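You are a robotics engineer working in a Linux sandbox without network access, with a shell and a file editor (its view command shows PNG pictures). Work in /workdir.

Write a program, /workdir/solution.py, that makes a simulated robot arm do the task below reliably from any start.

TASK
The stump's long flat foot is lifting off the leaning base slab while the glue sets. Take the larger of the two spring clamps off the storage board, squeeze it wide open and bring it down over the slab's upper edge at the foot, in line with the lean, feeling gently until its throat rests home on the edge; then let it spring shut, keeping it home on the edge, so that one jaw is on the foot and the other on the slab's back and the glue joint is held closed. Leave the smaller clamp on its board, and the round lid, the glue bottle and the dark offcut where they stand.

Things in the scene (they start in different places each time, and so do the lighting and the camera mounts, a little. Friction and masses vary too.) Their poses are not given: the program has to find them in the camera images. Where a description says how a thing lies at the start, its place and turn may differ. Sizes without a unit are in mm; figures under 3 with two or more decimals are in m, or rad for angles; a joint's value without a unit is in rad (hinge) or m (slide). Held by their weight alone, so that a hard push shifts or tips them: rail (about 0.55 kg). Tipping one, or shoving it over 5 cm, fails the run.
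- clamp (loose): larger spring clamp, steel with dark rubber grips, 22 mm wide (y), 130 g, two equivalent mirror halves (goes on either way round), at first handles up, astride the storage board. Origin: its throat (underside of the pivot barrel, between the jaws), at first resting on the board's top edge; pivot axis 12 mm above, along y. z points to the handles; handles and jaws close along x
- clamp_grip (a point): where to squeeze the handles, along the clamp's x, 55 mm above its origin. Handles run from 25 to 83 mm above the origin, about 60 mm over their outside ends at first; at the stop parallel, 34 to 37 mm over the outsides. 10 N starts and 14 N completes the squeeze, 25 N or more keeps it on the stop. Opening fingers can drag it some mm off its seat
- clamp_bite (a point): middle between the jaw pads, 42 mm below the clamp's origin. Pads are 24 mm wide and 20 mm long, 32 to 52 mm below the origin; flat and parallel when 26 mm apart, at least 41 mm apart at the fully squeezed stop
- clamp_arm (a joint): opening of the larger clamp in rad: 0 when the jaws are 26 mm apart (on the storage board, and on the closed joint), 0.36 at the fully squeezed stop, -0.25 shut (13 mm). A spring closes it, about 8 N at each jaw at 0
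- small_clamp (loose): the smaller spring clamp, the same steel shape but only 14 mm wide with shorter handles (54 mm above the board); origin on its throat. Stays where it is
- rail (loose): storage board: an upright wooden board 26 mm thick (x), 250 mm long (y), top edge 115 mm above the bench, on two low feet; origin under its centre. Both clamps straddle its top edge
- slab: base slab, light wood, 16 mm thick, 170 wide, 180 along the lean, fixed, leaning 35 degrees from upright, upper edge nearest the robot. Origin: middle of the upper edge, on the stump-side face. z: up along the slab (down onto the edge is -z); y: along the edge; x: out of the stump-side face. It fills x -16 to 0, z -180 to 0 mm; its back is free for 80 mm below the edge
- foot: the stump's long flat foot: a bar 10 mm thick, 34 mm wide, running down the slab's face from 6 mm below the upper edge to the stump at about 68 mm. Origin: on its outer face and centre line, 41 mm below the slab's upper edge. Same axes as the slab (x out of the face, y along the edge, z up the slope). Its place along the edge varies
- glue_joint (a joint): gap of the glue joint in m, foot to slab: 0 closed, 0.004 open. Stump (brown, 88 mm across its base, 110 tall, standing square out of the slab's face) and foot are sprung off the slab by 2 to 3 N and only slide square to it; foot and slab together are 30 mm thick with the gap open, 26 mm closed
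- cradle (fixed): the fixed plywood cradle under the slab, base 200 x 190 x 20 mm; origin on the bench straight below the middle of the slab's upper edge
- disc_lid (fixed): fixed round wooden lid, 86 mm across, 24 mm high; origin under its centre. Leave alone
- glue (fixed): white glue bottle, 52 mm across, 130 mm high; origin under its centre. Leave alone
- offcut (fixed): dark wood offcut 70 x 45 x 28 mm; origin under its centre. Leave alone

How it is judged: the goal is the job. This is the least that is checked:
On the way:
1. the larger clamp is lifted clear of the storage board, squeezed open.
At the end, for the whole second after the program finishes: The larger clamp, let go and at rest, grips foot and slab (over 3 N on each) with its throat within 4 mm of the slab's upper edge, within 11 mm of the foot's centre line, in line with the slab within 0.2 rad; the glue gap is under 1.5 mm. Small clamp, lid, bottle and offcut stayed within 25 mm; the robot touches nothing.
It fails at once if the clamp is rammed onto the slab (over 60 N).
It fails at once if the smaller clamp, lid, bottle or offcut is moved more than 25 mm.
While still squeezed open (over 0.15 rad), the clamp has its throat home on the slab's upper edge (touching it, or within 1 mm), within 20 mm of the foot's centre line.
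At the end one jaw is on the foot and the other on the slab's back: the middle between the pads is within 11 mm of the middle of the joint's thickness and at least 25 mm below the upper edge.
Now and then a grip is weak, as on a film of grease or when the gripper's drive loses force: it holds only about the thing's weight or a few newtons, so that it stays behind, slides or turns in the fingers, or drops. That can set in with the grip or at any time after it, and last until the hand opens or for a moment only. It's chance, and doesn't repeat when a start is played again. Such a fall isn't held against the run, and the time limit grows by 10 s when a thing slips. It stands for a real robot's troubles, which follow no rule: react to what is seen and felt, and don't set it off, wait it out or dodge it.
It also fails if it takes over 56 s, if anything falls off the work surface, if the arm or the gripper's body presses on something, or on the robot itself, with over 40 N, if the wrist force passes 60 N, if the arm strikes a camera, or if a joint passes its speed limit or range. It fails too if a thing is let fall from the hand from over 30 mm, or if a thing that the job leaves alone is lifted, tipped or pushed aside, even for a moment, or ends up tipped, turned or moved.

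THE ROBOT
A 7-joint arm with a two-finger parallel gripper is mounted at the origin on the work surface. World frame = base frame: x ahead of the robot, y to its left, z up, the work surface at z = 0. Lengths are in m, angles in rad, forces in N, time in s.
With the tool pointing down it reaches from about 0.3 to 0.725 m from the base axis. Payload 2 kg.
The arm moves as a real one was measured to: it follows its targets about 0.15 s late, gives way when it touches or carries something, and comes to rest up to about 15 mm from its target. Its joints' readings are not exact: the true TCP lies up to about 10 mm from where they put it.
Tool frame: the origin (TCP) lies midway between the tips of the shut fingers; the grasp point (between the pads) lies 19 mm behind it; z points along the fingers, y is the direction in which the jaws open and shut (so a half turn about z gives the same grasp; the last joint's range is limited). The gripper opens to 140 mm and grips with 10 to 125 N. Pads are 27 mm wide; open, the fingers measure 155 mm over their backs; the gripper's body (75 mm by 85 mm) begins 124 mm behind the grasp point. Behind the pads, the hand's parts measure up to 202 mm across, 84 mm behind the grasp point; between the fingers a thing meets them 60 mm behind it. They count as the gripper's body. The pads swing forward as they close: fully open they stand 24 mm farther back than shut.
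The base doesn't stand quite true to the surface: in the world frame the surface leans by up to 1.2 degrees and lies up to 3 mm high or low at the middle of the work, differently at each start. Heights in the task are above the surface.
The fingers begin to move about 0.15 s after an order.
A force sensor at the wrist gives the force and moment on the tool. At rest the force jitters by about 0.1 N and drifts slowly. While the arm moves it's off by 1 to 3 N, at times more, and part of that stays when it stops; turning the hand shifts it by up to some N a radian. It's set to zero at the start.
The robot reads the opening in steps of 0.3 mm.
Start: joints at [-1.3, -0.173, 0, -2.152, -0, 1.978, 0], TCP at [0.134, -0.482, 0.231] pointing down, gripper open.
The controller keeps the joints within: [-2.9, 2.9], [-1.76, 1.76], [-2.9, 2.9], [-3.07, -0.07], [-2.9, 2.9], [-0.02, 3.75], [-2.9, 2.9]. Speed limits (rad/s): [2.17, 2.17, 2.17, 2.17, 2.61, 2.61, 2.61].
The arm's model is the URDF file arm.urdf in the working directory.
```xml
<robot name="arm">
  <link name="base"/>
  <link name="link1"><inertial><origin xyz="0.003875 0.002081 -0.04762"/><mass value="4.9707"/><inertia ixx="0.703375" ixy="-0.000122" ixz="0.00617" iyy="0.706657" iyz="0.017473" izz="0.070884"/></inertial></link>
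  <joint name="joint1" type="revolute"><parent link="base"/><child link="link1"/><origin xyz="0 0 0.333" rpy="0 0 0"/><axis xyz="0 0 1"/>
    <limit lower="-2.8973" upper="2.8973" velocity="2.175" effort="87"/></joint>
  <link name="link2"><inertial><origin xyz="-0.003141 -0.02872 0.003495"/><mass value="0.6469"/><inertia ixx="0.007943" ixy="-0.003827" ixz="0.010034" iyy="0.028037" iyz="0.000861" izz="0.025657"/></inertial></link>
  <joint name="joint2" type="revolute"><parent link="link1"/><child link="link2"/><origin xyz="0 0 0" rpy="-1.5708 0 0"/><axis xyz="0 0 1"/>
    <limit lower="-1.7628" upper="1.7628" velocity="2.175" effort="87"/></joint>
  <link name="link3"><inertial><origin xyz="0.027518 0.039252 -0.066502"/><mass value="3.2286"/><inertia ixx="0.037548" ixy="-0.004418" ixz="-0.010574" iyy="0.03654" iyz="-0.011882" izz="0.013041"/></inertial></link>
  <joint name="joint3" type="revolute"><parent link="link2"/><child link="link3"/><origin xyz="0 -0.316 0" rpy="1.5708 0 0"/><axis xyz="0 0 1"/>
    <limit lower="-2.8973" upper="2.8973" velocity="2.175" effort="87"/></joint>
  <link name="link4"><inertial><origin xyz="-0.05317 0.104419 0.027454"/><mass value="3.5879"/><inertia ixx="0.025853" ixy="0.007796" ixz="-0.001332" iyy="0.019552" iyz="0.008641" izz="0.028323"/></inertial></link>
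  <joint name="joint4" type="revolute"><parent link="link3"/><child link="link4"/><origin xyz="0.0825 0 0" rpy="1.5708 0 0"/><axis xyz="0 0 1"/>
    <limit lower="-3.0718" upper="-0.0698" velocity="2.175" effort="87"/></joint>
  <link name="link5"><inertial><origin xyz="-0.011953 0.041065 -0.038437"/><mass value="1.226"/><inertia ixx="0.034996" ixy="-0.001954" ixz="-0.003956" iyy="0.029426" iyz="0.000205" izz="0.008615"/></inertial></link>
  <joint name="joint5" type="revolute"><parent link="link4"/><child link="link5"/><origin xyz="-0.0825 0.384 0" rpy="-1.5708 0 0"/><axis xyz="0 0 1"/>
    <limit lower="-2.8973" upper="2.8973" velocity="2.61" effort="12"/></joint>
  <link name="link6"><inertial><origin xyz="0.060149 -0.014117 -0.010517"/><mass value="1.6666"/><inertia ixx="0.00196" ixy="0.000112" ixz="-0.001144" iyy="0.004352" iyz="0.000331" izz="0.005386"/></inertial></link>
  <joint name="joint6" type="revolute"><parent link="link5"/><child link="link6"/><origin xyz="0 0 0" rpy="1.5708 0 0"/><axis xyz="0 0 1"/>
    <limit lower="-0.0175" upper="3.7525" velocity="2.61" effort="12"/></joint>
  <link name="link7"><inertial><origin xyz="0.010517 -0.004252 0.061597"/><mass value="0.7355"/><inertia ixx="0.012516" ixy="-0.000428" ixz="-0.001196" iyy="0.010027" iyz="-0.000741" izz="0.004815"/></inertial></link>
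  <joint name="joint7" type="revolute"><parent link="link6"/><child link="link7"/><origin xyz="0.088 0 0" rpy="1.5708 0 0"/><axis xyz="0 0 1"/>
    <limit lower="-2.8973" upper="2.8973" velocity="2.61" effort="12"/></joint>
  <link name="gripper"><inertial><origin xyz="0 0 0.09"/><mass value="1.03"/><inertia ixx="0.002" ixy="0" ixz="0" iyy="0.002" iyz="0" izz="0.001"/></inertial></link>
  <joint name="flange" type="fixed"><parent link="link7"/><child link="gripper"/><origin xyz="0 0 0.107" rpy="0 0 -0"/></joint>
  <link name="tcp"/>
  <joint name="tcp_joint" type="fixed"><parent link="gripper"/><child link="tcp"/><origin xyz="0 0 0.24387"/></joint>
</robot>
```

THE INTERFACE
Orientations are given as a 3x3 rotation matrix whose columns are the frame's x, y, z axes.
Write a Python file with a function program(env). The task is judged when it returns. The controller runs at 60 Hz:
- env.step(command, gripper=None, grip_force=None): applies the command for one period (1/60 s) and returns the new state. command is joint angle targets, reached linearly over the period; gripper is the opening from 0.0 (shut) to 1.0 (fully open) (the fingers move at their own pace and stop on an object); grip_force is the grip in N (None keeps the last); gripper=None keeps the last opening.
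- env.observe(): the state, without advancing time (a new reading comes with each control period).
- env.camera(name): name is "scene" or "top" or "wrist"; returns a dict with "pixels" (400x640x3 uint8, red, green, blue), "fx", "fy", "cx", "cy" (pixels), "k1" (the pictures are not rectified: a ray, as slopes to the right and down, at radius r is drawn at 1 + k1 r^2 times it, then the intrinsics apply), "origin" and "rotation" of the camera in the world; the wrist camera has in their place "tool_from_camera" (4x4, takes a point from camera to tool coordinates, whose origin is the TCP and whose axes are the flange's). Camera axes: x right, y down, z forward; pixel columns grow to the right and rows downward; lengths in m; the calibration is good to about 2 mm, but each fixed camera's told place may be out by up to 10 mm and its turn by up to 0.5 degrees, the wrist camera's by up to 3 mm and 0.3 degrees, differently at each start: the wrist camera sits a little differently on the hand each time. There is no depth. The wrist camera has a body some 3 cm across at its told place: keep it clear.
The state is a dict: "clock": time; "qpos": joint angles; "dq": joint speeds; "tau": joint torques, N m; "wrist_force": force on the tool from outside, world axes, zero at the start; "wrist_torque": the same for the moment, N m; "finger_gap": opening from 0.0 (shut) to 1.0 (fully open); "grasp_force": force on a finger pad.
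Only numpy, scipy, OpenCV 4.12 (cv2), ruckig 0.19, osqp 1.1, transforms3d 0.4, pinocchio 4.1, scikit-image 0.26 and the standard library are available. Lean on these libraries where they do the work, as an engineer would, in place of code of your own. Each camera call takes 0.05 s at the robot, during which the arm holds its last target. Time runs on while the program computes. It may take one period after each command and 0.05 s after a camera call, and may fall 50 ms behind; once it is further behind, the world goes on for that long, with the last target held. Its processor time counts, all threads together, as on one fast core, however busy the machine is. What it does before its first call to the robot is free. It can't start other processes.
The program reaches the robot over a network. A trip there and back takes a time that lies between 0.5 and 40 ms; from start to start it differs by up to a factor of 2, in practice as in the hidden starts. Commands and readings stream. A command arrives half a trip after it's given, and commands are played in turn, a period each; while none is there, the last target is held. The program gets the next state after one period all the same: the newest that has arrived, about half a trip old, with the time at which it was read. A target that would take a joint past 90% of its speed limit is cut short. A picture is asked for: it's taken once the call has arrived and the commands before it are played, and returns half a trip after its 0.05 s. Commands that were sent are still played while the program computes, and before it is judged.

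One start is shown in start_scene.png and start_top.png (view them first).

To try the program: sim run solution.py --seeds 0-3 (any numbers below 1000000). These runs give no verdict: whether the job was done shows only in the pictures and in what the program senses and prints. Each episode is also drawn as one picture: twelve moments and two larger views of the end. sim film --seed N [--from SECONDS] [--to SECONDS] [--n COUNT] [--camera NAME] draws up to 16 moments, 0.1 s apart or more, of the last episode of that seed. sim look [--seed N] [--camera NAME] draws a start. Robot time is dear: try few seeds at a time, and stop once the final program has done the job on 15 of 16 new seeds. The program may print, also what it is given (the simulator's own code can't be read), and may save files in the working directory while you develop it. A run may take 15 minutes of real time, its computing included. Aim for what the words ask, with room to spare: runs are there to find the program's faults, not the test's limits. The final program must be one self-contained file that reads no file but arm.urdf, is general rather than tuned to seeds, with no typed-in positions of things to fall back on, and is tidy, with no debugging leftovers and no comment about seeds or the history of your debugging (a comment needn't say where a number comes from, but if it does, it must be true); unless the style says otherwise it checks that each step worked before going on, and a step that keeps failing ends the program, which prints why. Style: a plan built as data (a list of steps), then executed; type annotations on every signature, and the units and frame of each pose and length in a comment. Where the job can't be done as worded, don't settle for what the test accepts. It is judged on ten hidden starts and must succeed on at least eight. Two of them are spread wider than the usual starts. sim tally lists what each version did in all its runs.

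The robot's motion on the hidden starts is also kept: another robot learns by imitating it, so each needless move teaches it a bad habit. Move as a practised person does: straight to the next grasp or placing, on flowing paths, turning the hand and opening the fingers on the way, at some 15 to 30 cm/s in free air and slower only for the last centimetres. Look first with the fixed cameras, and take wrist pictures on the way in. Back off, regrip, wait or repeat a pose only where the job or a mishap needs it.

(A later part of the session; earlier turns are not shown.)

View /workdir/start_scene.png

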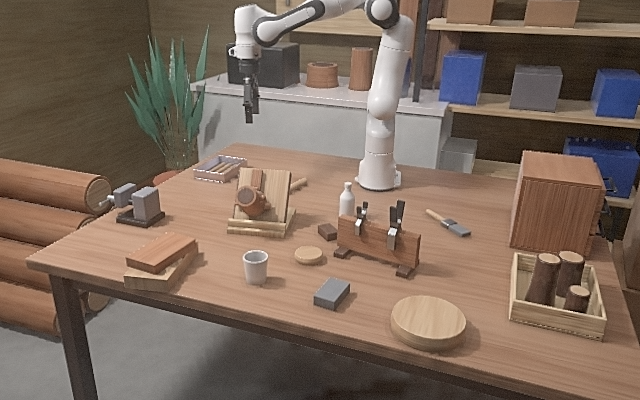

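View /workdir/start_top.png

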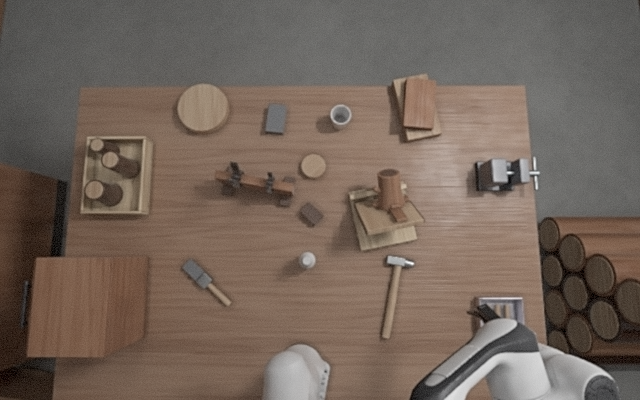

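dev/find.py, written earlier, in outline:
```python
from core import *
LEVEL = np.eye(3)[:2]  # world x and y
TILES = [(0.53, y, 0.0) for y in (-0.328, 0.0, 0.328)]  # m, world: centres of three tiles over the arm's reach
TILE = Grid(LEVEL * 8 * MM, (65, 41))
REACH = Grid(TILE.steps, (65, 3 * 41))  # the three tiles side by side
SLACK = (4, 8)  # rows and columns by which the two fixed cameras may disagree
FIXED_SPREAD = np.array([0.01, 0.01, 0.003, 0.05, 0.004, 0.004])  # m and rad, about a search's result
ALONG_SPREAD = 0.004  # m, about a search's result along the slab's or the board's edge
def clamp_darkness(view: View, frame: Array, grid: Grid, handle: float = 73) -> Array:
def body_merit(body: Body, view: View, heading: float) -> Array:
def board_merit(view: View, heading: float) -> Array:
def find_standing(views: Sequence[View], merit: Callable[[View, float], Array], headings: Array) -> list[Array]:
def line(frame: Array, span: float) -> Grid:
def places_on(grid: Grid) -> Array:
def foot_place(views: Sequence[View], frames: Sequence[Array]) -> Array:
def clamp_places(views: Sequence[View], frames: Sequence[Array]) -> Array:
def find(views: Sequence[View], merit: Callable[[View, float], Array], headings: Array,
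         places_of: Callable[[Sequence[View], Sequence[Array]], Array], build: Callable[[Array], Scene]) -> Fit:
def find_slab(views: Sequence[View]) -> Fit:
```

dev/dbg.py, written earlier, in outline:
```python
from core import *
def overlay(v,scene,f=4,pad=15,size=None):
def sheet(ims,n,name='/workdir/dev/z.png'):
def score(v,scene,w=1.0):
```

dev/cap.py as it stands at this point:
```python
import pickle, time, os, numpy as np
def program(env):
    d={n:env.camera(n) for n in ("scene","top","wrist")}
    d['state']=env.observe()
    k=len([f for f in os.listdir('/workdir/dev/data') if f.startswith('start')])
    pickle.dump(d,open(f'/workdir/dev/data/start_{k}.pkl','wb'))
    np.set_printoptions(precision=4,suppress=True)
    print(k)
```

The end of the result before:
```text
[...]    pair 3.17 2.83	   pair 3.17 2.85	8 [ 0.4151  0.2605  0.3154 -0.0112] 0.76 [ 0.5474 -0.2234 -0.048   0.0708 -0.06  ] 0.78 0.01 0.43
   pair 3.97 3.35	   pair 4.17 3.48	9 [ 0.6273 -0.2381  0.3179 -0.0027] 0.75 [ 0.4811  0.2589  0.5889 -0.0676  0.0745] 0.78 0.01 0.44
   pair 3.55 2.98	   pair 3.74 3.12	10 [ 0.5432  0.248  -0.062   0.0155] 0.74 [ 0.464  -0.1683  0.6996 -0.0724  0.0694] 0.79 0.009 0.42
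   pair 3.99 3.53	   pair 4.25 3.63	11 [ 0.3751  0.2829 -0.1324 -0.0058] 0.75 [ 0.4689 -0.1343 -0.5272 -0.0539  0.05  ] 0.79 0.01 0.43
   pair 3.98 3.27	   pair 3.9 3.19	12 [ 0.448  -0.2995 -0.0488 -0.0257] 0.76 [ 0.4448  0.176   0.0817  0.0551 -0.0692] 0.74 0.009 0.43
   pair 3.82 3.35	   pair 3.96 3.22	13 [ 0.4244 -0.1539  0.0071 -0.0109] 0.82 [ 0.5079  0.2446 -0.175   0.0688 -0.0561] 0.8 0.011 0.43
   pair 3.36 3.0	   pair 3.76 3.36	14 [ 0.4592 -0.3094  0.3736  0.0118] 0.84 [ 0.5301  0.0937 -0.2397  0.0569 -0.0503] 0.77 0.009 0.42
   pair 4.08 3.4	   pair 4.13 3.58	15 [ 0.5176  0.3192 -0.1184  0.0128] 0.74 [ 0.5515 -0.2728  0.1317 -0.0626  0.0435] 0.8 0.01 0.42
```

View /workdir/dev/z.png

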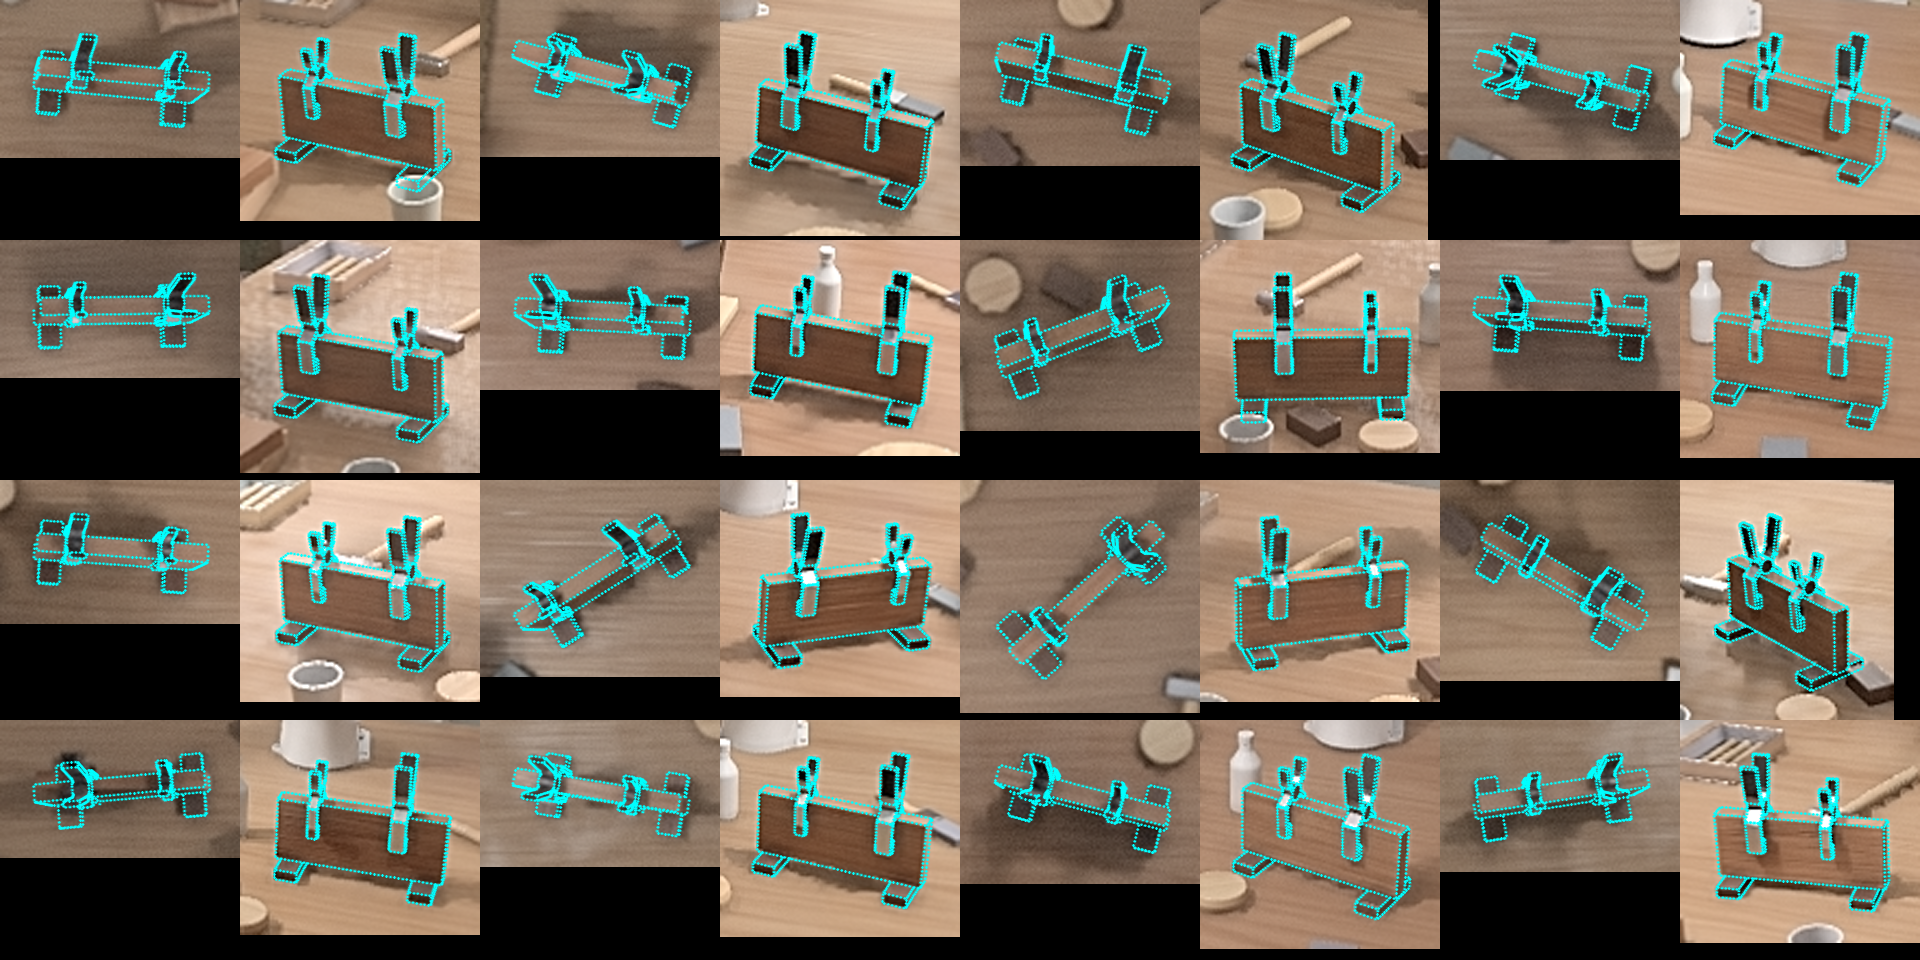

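```bash
cd /workdir/dev; cat > arm.py <<'E'
from find import *
#--8<--


# ---------------------------------------------------------------- the arm

PERIOD = 1 / 60       # s
FULL_OPENING = 0.14   # m
JOINT_LOW = np.array([-2.9, -1.76, -2.9, -3.07, -2.9, -0.02, -2.9]) + 0.08   # rad, with a margin
JOINT_HIGH = np.array([2.9, 1.76, 2.9, -0.07, 2.9, 3.75, 2.9]) - 0.08
JOINT_SPEED = 1.4     # rad/s
# The arm's own servo, as identified from its logs: springs and dampers in the joints and at the flange.
JOINT_STIFFNESS, FLANGE_STIFFNESS = np.diag([40, 30, 50, 25, 35, 25, 10]), np.diag([750] * 3 + [15] * 3)
JOINT_DAMPING, FLANGE_DAMPING = np.diag([4, 6, 5, 5, 3, 2, 1]), np.diag([37] * 3 + [2] * 3)
JOINT_FRICTION = np.array([1.0, 1.1, 0.9, 0.9, 0.75, 0.75, 0.45])  # N m
LOOP_DELAY = 0.075    # s, from a command to the reading that shows it
PICTURE_TIME = 0.05   # s


class Kinematics:
    """The arm's model; poses are those of the tool frame in the world (m)."""

    def __init__(self) -> None:
        beside = Path(globals().get("__file__", ".")).with_name("arm.urdf")
        self.model = pin.buildModelFromUrdf(str(beside) if beside.exists() else "arm.urdf")
        self.data = self.model.createData()

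    def tool(self, joints: Array) -> Array:
        pin.framesForwardKinematics(self.model, self.data, joints)
        return self.data.oMf[self.model.getFrameId("tcp")].homogeneous

    def jacobian(self, joints: Array, frame: str) -> Array:
        return pin.computeFrameJacobian(self.model, self.data, joints, self.model.getFrameId(frame),
                                        pin.LOCAL_WORLD_ALIGNED)

    def towards(self, target: Array, joints: Array) -> Array:
        """Joint angles for a nearby tool pose; the spare freedom steers away from the joint limits."""
        middle, half = (JOINT_HIGH + JOINT_LOW) / 2, (JOINT_HIGH - JOINT_LOW) / 2
        for _ in range(2):
            now, jacobian = self.tool(joints), self.jacobian(joints, "tcp")
            error = np.r_[target[:3, 3] - now[:3, 3], pin.log3(target[:3, :3] @ now[:3, :3].T)]
            solver = jacobian.T @ inv(jacobian @ jacobian.T + 1e-4 * np.eye(6))
            step = solver @ error
            comfort = -3 * ((joints - middle) / half) ** 7 - 0.5 * joints * (np.arange(7) == 2)
            step += norm(step) * (comfort - solver @ jacobian @ comfort)
            joints = np.clip(joints + step, JOINT_LOW, JOINT_HIGH)
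        return joints


class Arm:
    """Streams tool poses to the robot, making up for its lag and friction, and runs vision jobs on the side."""

    def __init__(self, env: Any) -> None:
        self.env, self.kinematics = env, Kinematics()
        self.state = env.observe()
        self.reference = np.array(self.state["qpos"], float)  # rad
        self.target = self.kinematics.tool(self.reference)    # m, world
        self.speed, self.acceleration, self.trim = np.zeros((3, 7))  # rad/s, rad/s2, N m
        self.history = deque([np.r_[0.0, self.reference]], 20)  # s and rad
        self.forces = deque([np.zeros(3)], 3)  # N, world
        self.opening, self.grip = FULL_OPENING, 40.0  # m and N, as ordered
        self.job: Job | None = None

    @property
    def tool(self) -> Array:
        """The tool's pose (m, world) by the joints' readings."""
        return self.kinematics.tool(np.array(self.state["qpos"]))

    @property
    def gap(self) -> float:
        """The fingers' opening (m)."""
        return self.state["finger_gap"] * FULL_OPENING

    @property
    def force(self) -> Array:
        """The smoothed force on the tool (N, world)."""
        return np.mean(self.forces, axis=0)

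    def tick(self, target: Array, duration: float = PERIOD, yielding: bool = False) -> None:
        """One command toward a tool pose (m, world). Yielding leaves the arm as soft as it is, for contact."""
        self.target = target
        step = self.kinematics.towards(target, self.reference) - self.reference
        step /= max(1.0, abs(step).max() / (JOINT_SPEED * duration))
        self.reference = self.reference + step
        change = 0.4 * (step / duration - self.speed)
        self.speed = self.speed + change
        self.acceleration += 0.3 * (change / duration - self.acceleration)
        self.history.append(np.r_[self.history[-1][0] + duration, self.reference])

        past = np.array(self.history)
        due = np.array([np.interp(past[-1, 0] - LOOP_DELAY, past[:, 0], column) for column in past.T[1:]])
        error = np.zeros(7) if yielding else np.clip(due - self.state["qpos"], -0.02, 0.02)
        flange = self.kinematics.jacobian(self.reference, "gripper")
        stiffness = JOINT_STIFFNESS + flange.T @ FLANGE_STIFFNESS @ flange
        damping = JOINT_DAMPING + flange.T @ FLANGE_DAMPING @ flange
        inertia = pin.crba(self.kinematics.model, self.kinematics.data, self.reference)
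        self.trim += 2.0 * PERIOD * (stiffness @ error) / (1 + (norm(self.speed) / 0.3) ** 2)
        self.trim = np.clip(self.trim, -1.5 * JOINT_FRICTION, 1.5 * JOINT_FRICTION)
        torque = (damping @ self.speed + inertia @ self.acceleration + self.trim
                  + 0.8 * JOINT_FRICTION * np.tanh(self.speed / 0.02 + error / 0.006))
        command = self.reference + 0.5 * error + np.linalg.solve(stiffness, torque)

        self.state = self.env.step(command, self.opening / FULL_OPENING, self.grip)
        self.forces.append(np.array(self.state["wrist_force"]))
        self.work(0.008)

    def work(self, budget: float) -> None:
        """Give the running job some processor time (s)."""
        deadline = time.process_time() + budget
        while self.job and time.process_time() < deadline:
            if next(self.job, self) is self:
                self.job = None

    def wrist_picture(self) -> tuple[dict[str, Any], Array]:
        """A wrist picture and the tool's pose (m, world) when it was taken."""
        before = self.state
        picture = self.env.camera("wrist")
        self.state = after = self.env.observe()
        share = np.clip(1 - PICTURE_TIME / max(after["clock"] - before["clock"], 1e-3), 0, 1)
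        return picture, self.kinematics.tool((1 - share) * np.array(before["qpos"]) + share * np.array(after["qpos"]))


def blend(start: Array, end: Array, share: float) -> Array:
    """The pose (m) a share of the way from one pose to another."""
    result = start @ pose(turn=share * pin.log3(start[:3, :3].T @ end[:3, :3]))
    result[:3, 3] += share * (end[:3, 3] - start[:3, 3])
    return result


def ease(share: Array | float) -> Array:
    """A smooth ramp from 0 to 1."""
    share = np.clip(share, 0, 1)
    return share * share * (3 - 2 * share)


class Route:
    """A smooth, timed tool path from a pose past guide points to a goal pose (m, world)."""

    def __init__(self, start: Array, guides: Sequence[Array], goal: Array, straight: tuple[float, float],
                 pace: Sequence[tuple[float, float]]) -> None:
        """straight: the lengths (m) at both ends without turning; pace: speeds (m/s) by the length left (m)."""
        controls = np.array([start[:3, 3], *guides, goal[:3, 3]])
        degree = min(3, len(controls) - 1)
        knots = np.r_[[0] * degree, np.linspace(0, 1, len(controls) - degree + 1), [1] * degree]
        dense = BSpline(knots, controls, degree)(np.linspace(0, 1, 600))
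        run = np.r_[0, np.cumsum(norm(np.diff(dense, axis=0), axis=1))]
        done, step = np.linspace(0, max(run[-1], 1e-6), 300, retstep=True)
        self.left = done[-1] - done
        self.points = np.array([np.interp(done, run, column) for column in dense.T]).T
        self.start, self.turn = start, pin.log3(start[:3, :3].T @ goal[:3, :3])
        lead, tail = np.array(straight) * min(1.0, 0.8 * done[-1] / max(sum(straight), 1e-6))
        self.turned = ease((done - lead) / (done[-1] - lead - tail))

        bend = norm(np.gradient(np.gradient(self.points, step, axis=0), step, axis=0), axis=1)
        speed = np.minimum.reduce([np.interp(self.left, *zip(*pace)), np.sqrt(0.9 / (bend + 1e-6)),
                                   1.1 / (norm(self.turn) * np.gradient(self.turned, step) + 1e-6)])
        speed[0] = 0
        for order, acceleration in ((range(300), 0.8), (range(299, -1, -1), 0.5)):  # m/s2
            for i, j in zip(order, order[1:]):
                speed[j] = min(speed[j], np.sqrt(speed[i] ** 2 + 2 * acceleration * step))
        self.times = np.r_[0, np.cumsum(2 * step / (speed[1:] + speed[:-1]))]

    def at(self, moment: float) -> tuple[Array, float]:
        """The tool's pose (m, world) and the length left (m) at a moment (s)."""
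        result = self.start @ pose(turn=self.turn * np.interp(moment, self.times, self.turned))
        result[:3, 3] = [np.interp(moment, self.times, column) for column in self.points.T]
        return result, float(np.interp(moment, self.times, self.left))
E
cat > fake.py <<'E'
import numpy as np, pinocchio as pin, lib
from collections import deque
class Fake:
    def __init__(s,rng,delay=4):
        s.q=np.array([-1.3,-.173,0,-2.152,0,1.978,0.]);s.v=np.zeros(7);s.t=0;s.c=deque([s.q.copy()]*(delay+1),delay+1)
        s.fr=np.array([1.1,1.2,1,1,.85,.85,.5])*rng.uniform(.75,1.3,7);s.b=rng.normal(0,1,7)*[.05,.6,.1,.5,.1,.1,.02];s.log=[];s.D=lib.M.createData()
    def observe(s): return dict(clock=s.t,qpos=s.q.copy(),dq=s.v.copy(),wrist_force=np.zeros(3),finger_gap=.5)
    def step(s,c,g=None,f=None):
        s.c.append(np.array(c));n=8;h=1/60/n
        J=pin.computeFrameJacobian(lib.M,s.D,s.q,lib.M.getFrameId('gripper'),pin.LOCAL_WORLD_ALIGNED)
        K=np.diag([40,30,50,25,35,25,10])+J.T@np.diag([750]*3+[15]*3)@J;Dm=np.diag([4,6,5,5,3,2,1])+J.T@np.diag([37]*3+[2]*3)@J
        Mm=pin.crba(lib.M,s.D,s.q)+np.diag([.2,.2,.2,.1,.05,.05,.05]);A=np.linalg.inv(Mm+h*Dm);f=np.zeros(7)
        for i in range(n):
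            cc=s.c[0]+(s.c[1]-s.c[0])*(i+1)/n
            v=A@(Mm@s.v+h*(K@(cc-s.q)+s.b+f))
            for _ in range(3):
              for j in range(7):
                nf=np.clip(f[j]-v[j]/A[j,j]/h,-s.fr[j],s.fr[j]);v+=A[:,j]*h*(nf-f[j]);f[j]=nf
            s.v=v;s.q=s.q+h*v
        s.t+=1/60;s.log.append(np.r_[s.q,s.v]);return s.observe()
E
cat > ta.py <<'E'
import os;os.chdir('/workdir')
from arm import *
from fake import Fake
G=np.eye(4);G[:3,:3]=[[0,-1,0],[-1,0,0],[0,0,-1]];G[2,3]=.036
rng=np.random.default_rng(0)
for k in range(24):
    side=rng.choice([-1,1])
    while 1:
        s=np.array([rng.uniform(.35,.65),side*rng.uniform(.08,.36)]);c=np.array([rng.uniform(.38,.68),-side*rng.uniform(.05,.42)])
        if .42<norm(s)<.7 and .38<norm(c)<.76:break
    ys,yc=rng.uniform(-.55,.55),rng.uniform(-.9,.9)
    C=pose((*c,.115),(0,0,yc))@G;S=pose((*s,0),(0,0,ys))@SLAB_ON_CRADLE@G
    e=Fake(rng,rng.integers(3,6));a=Arm(e);up=np.array([0,0,1.]);out=[]
    n=-S[:3,2];p=C[:3,3];g=S[:3,3]
    for R,T in((lambda:Route(a.target,[a.target[:3,3]+(p-a.target[:3,3])*.25+up*.12,p+up*.19,p+up*.11,p+up*.06],C,(0,.1),[(0,0),(.001,.03),(.03,.09),(.1,.17),(.2,.3)]),C),
               (lambda:Route(a.target,[p+up*.05,p+up*.1,p+up*.19,g+n*.16,g+n*.1,g+n*.06],S,(.07,.1),[(0,.025),(.012,.025),(.03,.06),(.09,.07),(.2,.3)]),S)):
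        r=R();t=0;e1=0
        while t<r.times[-1]:
            t+=PERIOD;P,l=r.at(t);a.tick(P)
            if l<.05:
                d=inv(T)@a.tool@pose((0,0,.08));e1=max(e1,norm(d[:2,3]))
        for i in range(20):a.tick(T)
        out+=[t,e1*1e3,norm((inv(T)@a.tool)[:3,3])*1e3]
    L=np.array(e.log)
    print(np.round([*s,ys,*c,yc],2),np.round(out,1),'v',abs(L[:,7:]).max().round(2),'lim',np.minimum(L[:,:7]-JOINT_LOW,JOINT_HIGH-L[:,:7]).min().round(2),a.reference.round(1))
E
sed -i 's/^import os;/import os,lib;/' ta.py; export OMP_NUM_THREADS=1 OPENBLAS_NUM_THREADS=1; python3 ta.py
```

```text
Traceback (most recent call last):
  File "/workdir/dev/ta.py", line 13, in <module>
    e=Fake(rng,rng.integers(3,6));a=Arm(e);up=np.array([0,0,1.]);out=[]
  File "/workdir/dev/fake.py", line 5, in __init__
    s.q=np.array([-1.3,-.173,0,-2.152,0,1.978,0.]);s.v=np.zeros(7);s.t=0;s.c=deque([s.q.copy()]*(delay+1),delay+1)
                                                                             ~~~~~^^^^^^^^^^^^^^^^^^^^^^^^^^^^^^^^
TypeError: an integer is required
```

```bash
cd /workdir/dev; sed -i 's/rng.integers(3,6)/int(rng.integers(3,6))/' ta.py; export OMP_NUM_THREADS=1 OPENBLAS_NUM_THREADS=1; python3 ta.py
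```

```text
[ 0.43  0.09  0.45  0.38 -0.35  0.19] [2.7 2.1 0.7 4.4 5.1 3.3] v 1.12 lim -0.0 [-0.5 -1.1  0.6 -3.   1.2  2.2  0.4]
[ 0.55 -0.26  0.55  0.56  0.19  0.87] [4.4 3.3 1.7 4.8 0.9 0.2] v 1.11 lim 0.68 [-0.5 -0.  -0.2 -2.2  0.8  2.2 -0.2]
[ 0.45  0.19  0.14  0.65 -0.13 -0.75] [3.8 2.2 1.1 4.5 2.  1. ] v 1.68 lim 0.04 [ 0.1 -0.8  0.6 -3.   0.4  2.8  1.7]
[ 0.44  0.27 -0.15  0.44 -0.4  -0.71] [2.8 4.  1.1 5.3 0.9 0.3] v 1.45 lim 0.29 [-0.3 -1.   1.2 -2.7  0.7  2.5  2. ]
[ 0.57 -0.28  0.25  0.66  0.09  0.77] [4.3 2.2 1.4 4.5 1.7 0.9] v 1.33 lim 0.68 [-0.5 -0.1 -0.2 -2.3  0.8  2.5  0.1]
[ 0.48 -0.34  0.13  0.39  0.32 -0.85] [4.5 1.  1.2 5.3 0.5 0.5] v 1.15 lim 0.33 [-0.8 -0.2 -0.  -2.4  0.8  2.4  0. ]
[ 0.42 -0.11  0.06  0.47  0.27  0.56] [ 4.4  4.6  1.2  4.4 15.6  6.9] v 1.54 lim -0.01 [-0.9 -1.1  0.5 -3.   1.1  2.3  0.4]
[ 0.47  0.31 -0.46  0.38 -0.19  0.27] [3.  3.8 0.8 4.8 1.9 0.8] v 1.16 lim 0.36 [-0.7 -1.3  1.4 -2.3  0.9  2.1  2.3]
[ 0.5   0.18 -0.35  0.68 -0.17  0.68] [3.8 3.2 1.1 4.6 2.1 0.9] v 1.68 lim 0.34 [-0.5 -0.8  1.1 -2.7  0.3  2.6  2.3]
[ 0.41  0.23  0.53  0.54 -0.08  0.13] [3.6 1.1 1.1 4.2 1.9 1.1] v 1.44 lim 0.01 [-0.  -1.   0.7 -3.   1.   2.5  0.8]
[ 0.57  0.1  -0.03  0.5  -0.37  0.74] [3.  3.5 1.5 4.7 1.6 0.6] v 1.13 lim 0.28 [-0.6 -0.6  0.9 -2.7  0.8  2.8  1.3]
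[ 0.38  0.24 -0.01  0.44 -0.35  0.88] [2.9 2.7 1.1 5.1 1.5 0.8] v 1.46 lim -0.0 [-0.  -1.2  1.  -2.9  0.8  2.4  1.9]
[ 0.48 -0.33  0.32  0.41  0.31  0.54] [4.5 3.1 1.8 5.3 0.9 0.4] v 0.95 lim 0.44 [-0.8 -0.1 -0.1 -2.3  0.8  2.3 -0.1]
[ 0.5  -0.29  0.4   0.65  0.23  0.36] [4.6 2.2 1.6 5.1 1.4 1.3] v 1.49 lim 0.63 [-0.3 -0.2 -0.5 -2.3  0.7  2.3 -0.1]
[ 0.52  0.09  0.36  0.59 -0.26  0.06] [3.4 2.8 1.4 4.3 1.5 1.5] v 1.64 lim 0.16 [-0.2 -0.6  0.4 -2.8  0.9  2.8  0.7]
[ 0.62 -0.1  -0.36  0.59  0.17  0.31] [4.4 1.4 1.1 3.9 0.7 1. ] v 1.59 lim 0.36 [-0.6 -0.3  0.5 -2.6 -0.1  2.9  1.9]
[ 0.54 -0.25  0.08  0.4   0.14 -0.19] [4.  2.4 0.9 4.4 2.2 1.2] v 0.96 lim 0.41 [-0.7 -0.3  0.1 -2.5  0.8  2.6  0.3]
[ 0.64  0.11 -0.29  0.52 -0.2   0.45] [3.3 1.7 1.3 4.2 1.5 0.6] v 1.34 lim 0.54 [-1.  -0.4  1.3 -2.4  0.2  2.8  2.1]
[ 0.55  0.31  0.45  0.61 -0.31  0.58] [3.4 2.  1.4 5.  1.  1.4] v 1.25 lim 0.4 [-0.3 -0.3  0.9 -2.5  0.6  2.9  1.2]
[ 0.64  0.28  0.53  0.67 -0.26  0.61] [3.7 2.2 1.4 4.8 1.1 1. ] v 1.67 lim 0.57 [-0.1 -0.   0.6 -2.4  0.4  2.9  1.1]
[ 0.53  0.29 -0.23  0.54 -0.22 -0.49] [3.3 3.2 1.1 4.8 1.2 1. ] v 1.22 lim 0.51 [-0.6 -0.8  1.3 -2.4  0.5  2.6  2.2]
[ 0.52 -0.24 -0.37  0.66  0.19  0.68] [4.6 3.4 1.4 4.6 1.9 0.4] v 1.68 lim 0.2 [-0.4 -0.4 -0.1 -2.8  0.1  3.   1.4]
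[ 0.58 -0.31 -0.25  0.5   0.16 -0.25] [4.2 1.9 1.5 4.5 1.6 0.7] v 1.01 lim 0.46 [-0.7 -0.1  0.2 -2.4  0.6  2.9  0.8]
[ 0.48  0.32  0.49  0.4  -0.37 -0.43] [2.8 3.  1.2 5.2 3.5 1.7] v 1.44 lim 0.25 [-0.2 -0.6  1.  -2.7  1.   2.8  1. ]
```

```bash
cd /workdir/dev; python3 - <<'E'
s=open('arm.py').read()
s=s.replace('''            solver = jacobian.T @ inv(jacobian @ jacobian.T + 1e-4 * np.eye(6))
''','''            freedom = np.clip(np.minimum(joints - JOINT_LOW, JOINT_HIGH - joints) / 0.1, 0, 1)
            leaving = (jacobian.T @ np.linalg.solve(jacobian @ jacobian.T + 1e-4 * np.eye(6), error)) * (joints - middle) < 0
            weighted = jacobian * np.where(leaving, 1.0, freedom ** 2)
            solver = weighted.T @ inv(weighted @ jacobian.T + 1e-4 * np.eye(6))
''').replace('0.08   # rad','0.05   # rad').replace('2.9]) - 0.08','2.9]) - 0.05')
open('arm.py','w').write(s)
E
sed -i 's/p+up\*.19,p+up\*.11,p+up\*.06\]/p+up*.16,p+up*.11,p+up*.06]/; s/g+n\*.16,g+n\*.1,/g+n*.14+up*.02,g+n*.1,/' ta.py; python3 ta.py | awk 'NR==1||NR==3||NR==7||NR==10||NR==12||NR==9||NR==20||NR==24'
cat > task.py <<'E'
from arm import *
#--8<--


# ---------------------------------------------------------------- the job

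UP = np.array([0.0, 0.0, 1.0])
GRASP = np.array([[0, -1, 0, 0], [-1, 0, 0, 0], [0, 0, -1, 36 * MM], [0, 0, 0, 1]])  # m: the tool in the clamp frame
OPEN_GAP = 95 * MM
WRIST_SPREAD = np.array([0.01, 0.01, 0.01, 0.04, 0.012, 0.012])


class Setback(Exception):
    pass


class Task:
    def __init__(self, env):
        self.env, self.arm = env, Arm(env)
        self.in_hand = inv(GRASP)

    def wrist_view(self):
        picture, tool = self.arm.wrist_picture()
        self.seen_from = tool
        return View(picture, tool @ self.mount, fingers(KNUCKLE, tool, self.arm.gap) + fingers(PAD, tool, self.arm.gap))

    def clamp(self):
        return board_scene(self.board)[1][1]

    def home(self):
        return slab_scene(self.slab)[1][1] @ SLAB_ON_CRADLE @ pose((-2 * MM, 0, 0))


def seek(view, build, values, span):
    yield from view.prepare(2.5)
    grid = Grid(LEVEL * 3 * MM, (2 * round(span / (3 * MM)) + 1,) * 2)
    turns = np.arange(-4, 5) * 0.04
    scores = []
    for turn in turns:
        scores.append(view.edge_sweep(build(values + turn * np.eye(len(values))[3]), grid, 160))
        yield
    layer, row, column = best_cell(np.array(scores))
    values = values.copy()
    values[:3] += grid.shift(row, column)
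    values[3] += turns[layer]
    return values


def look_board(task, view, wide):
    values = task.board
    if wide:
        values = yield from seek(view, board_scene, values, 0.045)
    found = yield from fit([view], board_scene, values, np.r_[WRIST_SPREAD, .003, .003], (4, 3, 2, 1.5, 1) if wide else (2, 1.5, 1))
    DBG2('board', view, board_scene(found.values), found, task.board)
    if wide:
        task.slab[:2] += found.values[:2] - task.board[:2]
    task.board = found.values


def held_scene(tool, values):
    return [(clamp_body(SQUEEZED), tool @ pose(values[:3] - (0, 0, .019), (0, values[3], 0)) @ pose((0, 0, .019)) @ inv(GRASP))]


def look_slab(task, view, wide):
    tool = task.seen_from
    held = yield from fit([view], partial(held_scene, tool), np.zeros(4), np.array([.004, .001, .005, .05]))
    DBG2('held', view, held_scene(tool, held.values), held, np.zeros(4))
    view.blockers += held_scene(tool, held.values)
    values = task.slab
    if wide:
        values = yield from seek(view, slab_scene, values, 0.036)
    found = yield from fit([view], slab_scene, values, np.r_[WRIST_SPREAD, .002], (4, 3, 2, 1.5, 1) if wide else (2, 1.5, 1))
    DBG2('slab', view, slab_scene(found.values), found, task.slab)
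    task.slab = found.values


def glide(task, route, goal, looks=(), watch=lambda: None):
    arm, looks = task.arm, list(looks)
    planned = route.at(route.times[-1])[0]
    halfway = aimed = planned
    moment, duration = 0.0, PERIOD
    while moment < route.times[-1]:
        look = looks and arm.job is None and route.at(moment)[1] <= looks[0][0]
        duration += look * 0.03
        moment += duration
        halfway = blend(halfway, goal(), 0.16)
        aimed = blend(aimed, halfway, 0.16)
        arm.tick(aimed @ inv(planned) @ route.at(moment)[0], duration)
        duration = PERIOD + look * 0.03
        watch()
        if look:
            arm.job = looks.pop(0)[1](task, task.wrist_view())


def survey(task):
    pictures = [task.env.camera(name) for name in ("top", "scene", "wrist")]
    views = []
    for picture in pictures[:2]:
        camera = pose(picture["origin"])
        camera[:3, :3] = picture["rotation"]
        views.append(View(picture, camera, []))
        finish(views[-1].prepare(2))
    board, slab = find_board(views), find_slab(views)
    task.board, task.slab = board.values, slab.values
    told, gap = pictures[2]["tool_from_camera"], task.arm.gap
    pads = finish(fit([View(pictures[2], told, fingers(KNUCKLE, np.eye(4), gap))], lambda v: fingers(PAD, pose(v[:3], (0, 0, v[3])), gap), np.zeros(4), np.array([.002, .002, .001, .003])))
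    task.mount = inv(pose(pads.values[:3], (0, 0, pads.values[3]))) @ told
    print(board, slab, pads)


def reach(task):
    arm = task.arm
    goal = lambda: task.clamp() @ GRASP
    start, end = arm.target[:3, 3], goal()[:3, 3]
    arm.opening = OPEN_GAP
    route = Route(arm.target, [start + 0.25 * (end - start) + 0.11 * UP, end + 0.16 * UP, end + 0.11 * UP, end + 0.06 * UP], goal(), (0, 0.1), [(0, 0), (0.001, 0.03), (0.03, 0.09), (0.1, 0.16), (0.2, 0.29)])
    glide(task, route, goal, [(0.19, partial(look_board, wide=True)), (0.075, partial(look_board, wide=False))])


def squeeze(task):
    arm = task.arm
    arm.opening, arm.grip = 0.0, 50.0
    goal = task.clamp() @ GRASP
    steady = 0
    for i in range(90):
        gap = arm.gap
        arm.tick(blend(arm.target, goal, .2), yielding=arm.gap < .068)
        steady = steady + 1 if abs(gap - arm.gap) < .0002 and arm.gap < .045 else 0
        if steady > 5:
            break
    print('squeezed', i, arm.gap, arm.state['grasp_force'], arm.force, (inv(goal) @ arm.tool)[:3, 3] * 1e3)


def carry(task):
    arm = task.arm
    goal = lambda: task.home() @ pose((0, 0, .058)) @ inv(task.in_hand)
    start, end, out = arm.target[:3, 3], goal()[:3, 3], task.home()[:3, 2]
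    route = Route(arm.target, [start + .05 * UP, start + .1 * UP, start + .19 * UP, end + .085 * out + .02 * UP, end + .05 * out, end + .02 * out], goal(), (.07, .045), [(0, .06), (.035, .075), (.14, .29)])
    glide(task, route, goal, [(0.10, partial(look_slab, wide=True)), (0.03, partial(look_slab, wide=False))])


def seat(task):
    arm = task.arm
    home, left = task.home(), .058
    out = home[:3, 2]
    idle = arm.force
    while left > -.02:
        left -= PERIOD * np.interp(left, [.006, .025], [.022, .06])
        ahead = arm.target.copy()
        ahead[:3, 3] -= out * (out @ (ahead @ task.in_hand - home)[:3, 3] - left)
        arm.tick(blend(ahead, home @ pose((0, 0, left)) @ inv(task.in_hand), .15), yielding=left < .008)
        if (arm.force - idle) @ out > 5:
            break
        idle = idle + .02 * (arm.force - idle)
    task.idle = idle
    print('contact', left, (inv(home) @ arm.tool @ task.in_hand)[:3, 3] * 1e3, (arm.force - idle) @ home[:3, :3])
    for i in range(15):
        press(task, out)
    print('pressed', (inv(home) @ arm.tool @ task.in_hand)[:3, 3] * 1e3, (arm.force - idle) @ home[:3, :3])


def press(task, out, extra=0.):
    arm = task.arm
    target = arm.target.copy()
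    target[:3, 3] -= out * (PERIOD * np.clip(.003 * (10 - (arm.force - task.idle) @ out), -.02, .02) + extra)
    arm.tick(target, yielding=True)


def release(task):
    arm = task.arm
    home = task.home(); out = home[:3, 2]
    for gap in np.linspace(arm.gap, .058, 45):
        arm.opening = gap
        press(task, out)
    print('shut', arm.gap, (inv(home) @ arm.tool @ task.in_hand)[:3, 3] * 1e3, (arm.force - task.idle) @ home[:3, :3])
    for gap in np.linspace(.058, .085, 20):
        arm.opening = gap
        press(task, out) if arm.state['grasp_force'] > 3 else arm.tick(blend(arm.target, arm.tool, .2), yielding=True)
    for i in range(12): arm.tick(blend(arm.target, arm.tool, .2), yielding=True)


def withdraw(task):
    arm = task.arm
    goal = arm.target @ pose((0, 0, -.07))
    glide(task, Route(arm.target, [], goal, (0, 0), [(0, 0), (.001, .03), (.02, .15)]), lambda: goal)
    for i in range(10): arm.tick(goal)
    task.env.camera('scene'); task.wrist_view()


def program(env):
    task = Task(env)
    for step in (survey, reach, squeeze, carry, seat, release, withdraw):
        step(task)
        print(step.__name__, task.arm.state['clock'])
E
cat > wrap.py <<'E'

#---- dev wrapper
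import pickle, os
np.set_printoptions(precision=4,suppress=True,linewidth=170)
_L=dict(log=[],pics=[],fits=[])
def DBG(*a): pass
def DBG2(name,view,scene,found,prev=None):
    _L['fits'].append((name,view,scene,found))
    print('  ',name,'t=%.2f'%_L['log'][-1][2]['clock'] if _L['log'] else '',found.values,round(found.support,2),'' if prev is None else 'd='+str(np.round((found.values-prev)[:4]*1e3,1)))
class _Env:
    def __init__(s,e): s.e=e
    def observe(s): return s.e.observe()
    def step(s,c,g=None,f=None):
        r=s.e.step(c,g,f);_L['log'].append((np.array(c),g,r));return r
    def camera(s,n):
        b=s.e.observe();r=s.e.camera(n);_L['pics'].append((n,r,b,s.e.observe()));return r
_program=program
def program(env):
    try: _program(_Env(env))
    finally:
        k=len([f for f in os.listdir('/workdir/dev/data') if f.startswith('run')])
        _L['fits']=[(n,v.pixels,v.edges(sc)[1],f.values,f.support) for n,v,sc,f in _L['fits']]
        pickle.dump(_L,open(f'/workdir/dev/data/run_{k}.pkl','wb'));print('saved',k)
E
cat > build.sh <<'E'
cd /workdir/dev
{ cat head.py 2>/dev/null; cat core.py; for f in find arm task; do sed '1,/#--8<--/d' $f.py; done; } > full.py
grep -v "'   pair'" full.py | cat - wrap.py > try.py
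E
cat > show.py <<'E'
import pickle,sys,cv2,numpy as np
from dbg import sheet
ims=[]
for k in sys.argv[1:]:
  L=pickle.load(open(f'/workdir/dev/data/run_{k}.pkl','rb'))
  W=480 if len(sys.argv)<4 else 240
  for n,p,px,v,s in L['fits']:
    if len(px)==0: px=np.array([[0,0],[639,399]])
    c=(px.min(0)+px.max(0))/2;r=(px.max(0)-px.min(0)).max()/2+12;f=W/2/r
    A=np.array([[f,0,W/2-f*c[0]],[0,f,W/2-f*c[1]]]);im=cv2.warpAffine(p,A,(W,W),flags=cv2.INTER_CUBIC)[...,::-1].copy()
    for q in px@A[:,:2].T+A[:,2]: cv2.circle(im,tuple((q*4).astype(int)),4 if W>300 else 2,(255,255,0),-1,cv2.LINE_AA,2)
    cv2.putText(im,f'{k} {n} {s:.2f}',(5,18),0,.55,(0,0,255),2);ims.append(im)
sheet(ims,1920//W)
E
sh build.sh; cd ..; sim run dev/try.py --seeds 1
```

```text
[ 0.43  0.09  0.45  0.38 -0.35  0.19] [2.7 2.  0.6 4.4 4.1 1.1] v 1.1 lim 0.04 [-0.6 -1.2  0.7 -3.   1.3  2.1  0.4]
[ 0.45  0.19  0.14  0.65 -0.13 -0.75] [3.7 2.1 1.  4.5 1.9 1. ] v 1.68 lim 0.07 [ 0.1 -0.8  0.6 -3.   0.4  2.8  1.7]
[ 0.42 -0.11  0.06  0.47  0.27  0.56] [4.4 5.4 1.3 4.4 5.6 1.3] v 1.54 lim 0.02 [-1.1 -1.1  0.6 -3.   1.2  2.1  0.3]
[ 0.5   0.18 -0.35  0.68 -0.17  0.68] [3.8 2.9 1.3 4.6 1.9 0.9] v 1.68 lim 0.37 [-0.4 -0.8  1.1 -2.7  0.3  2.6  2.3]
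[ 0.41  0.23  0.53  0.54 -0.08  0.13] [3.6 1.2 1.  4.2 2.5 1.1] v 1.42 lim 0.05 [-0.1 -1.1  0.7 -3.   1.1  2.4  0.8]
[ 0.38  0.24 -0.01  0.44 -0.35  0.88] [2.8 3.1 1.2 5.1 1.5 0.7] v 1.45 lim 0.05 [-0.1 -1.2  1.  -2.9  0.8  2.4  1.8]
[ 0.64  0.28  0.53  0.67 -0.26  0.61] [3.6 2.1 1.3 4.7 1.1 1. ] v 1.63 lim 0.61 [-0.1 -0.   0.5 -2.4  0.4  2.9  1.1]
[ 0.48  0.32  0.49  0.4  -0.37 -0.43] [2.7 3.1 1.5 5.2 2.8 1.7] v 1.43 lim 0.3 [-0.2 -0.6  1.  -2.7  1.   2.8  1. ]
seed 1: stopped at 4.28 s: the program stopped with an error, or used up its computing time (4.28 s, 0.52 s of it while the program computed)
  peaks (forces smoothed over 0.04 s; joint_speed as a share of its limit): {'wrist_N': 8.44, 'joint_speed': 0.7}
  printed:
    Traceback (most recent call last):
      File "/workdir/dev/try.py", line 827, in program
        try: _program(_Env(env))
             ~~~~~~~~^^^^^^^^^^^
      File "/workdir/dev/try.py", line 807, in program
        step(task)
        ~~~~^^^^^^
      File "/workdir/dev/try.py", line 731, in reach
        glide(task, route, goal, [(0.19, partial(look_board, wide=True)), (0.075, partial(look_board, wide=False))])
        ~~~~~^^^^^^^^^^^^^^^^^^^^^^^^^^^^^^^^^^^^^^^^^^^^^^^^^^^^^^^^^^^^^^^^^^^^^^^^^^^^^^^^^^^^^^^^^^^^^^^^^^^^^^^
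      File "/workdir/dev/try.py", line 698, in glide
        duration += look * 0.03
                    ~~~~~^~~~~~
    TypeError: can't multiply sequence by non-int of type 'float'
    Fit(values=array([ 0.5639,  0.3102,  0.    , -0.24  ,  0.    ,  0.    , -0.0695,  0.0534]), support=0.7709630901430669) Fit(values=array([ 0.5808, -0.2825,  0.    ,  0.4269,  0.    ,  0.    ,  0.0097]), support=0.7935467011286941) Fit(values=array([ 0.0008,  0.0027, -0.0016,  0.0021]), support=0.7880668510490755)
    survey 0.0
       board t=3.73 [ 0.5834  0.2927  0.0018 -0.2638 -0.0105 -0.0053 -0.0692  0.054 ] 0.79 d=[ 19.5 -17.5   1.8 -23.9]
    saved 0
seed 1 drawn, picture: /workdir/pics/film_19_1.png
1 run
```

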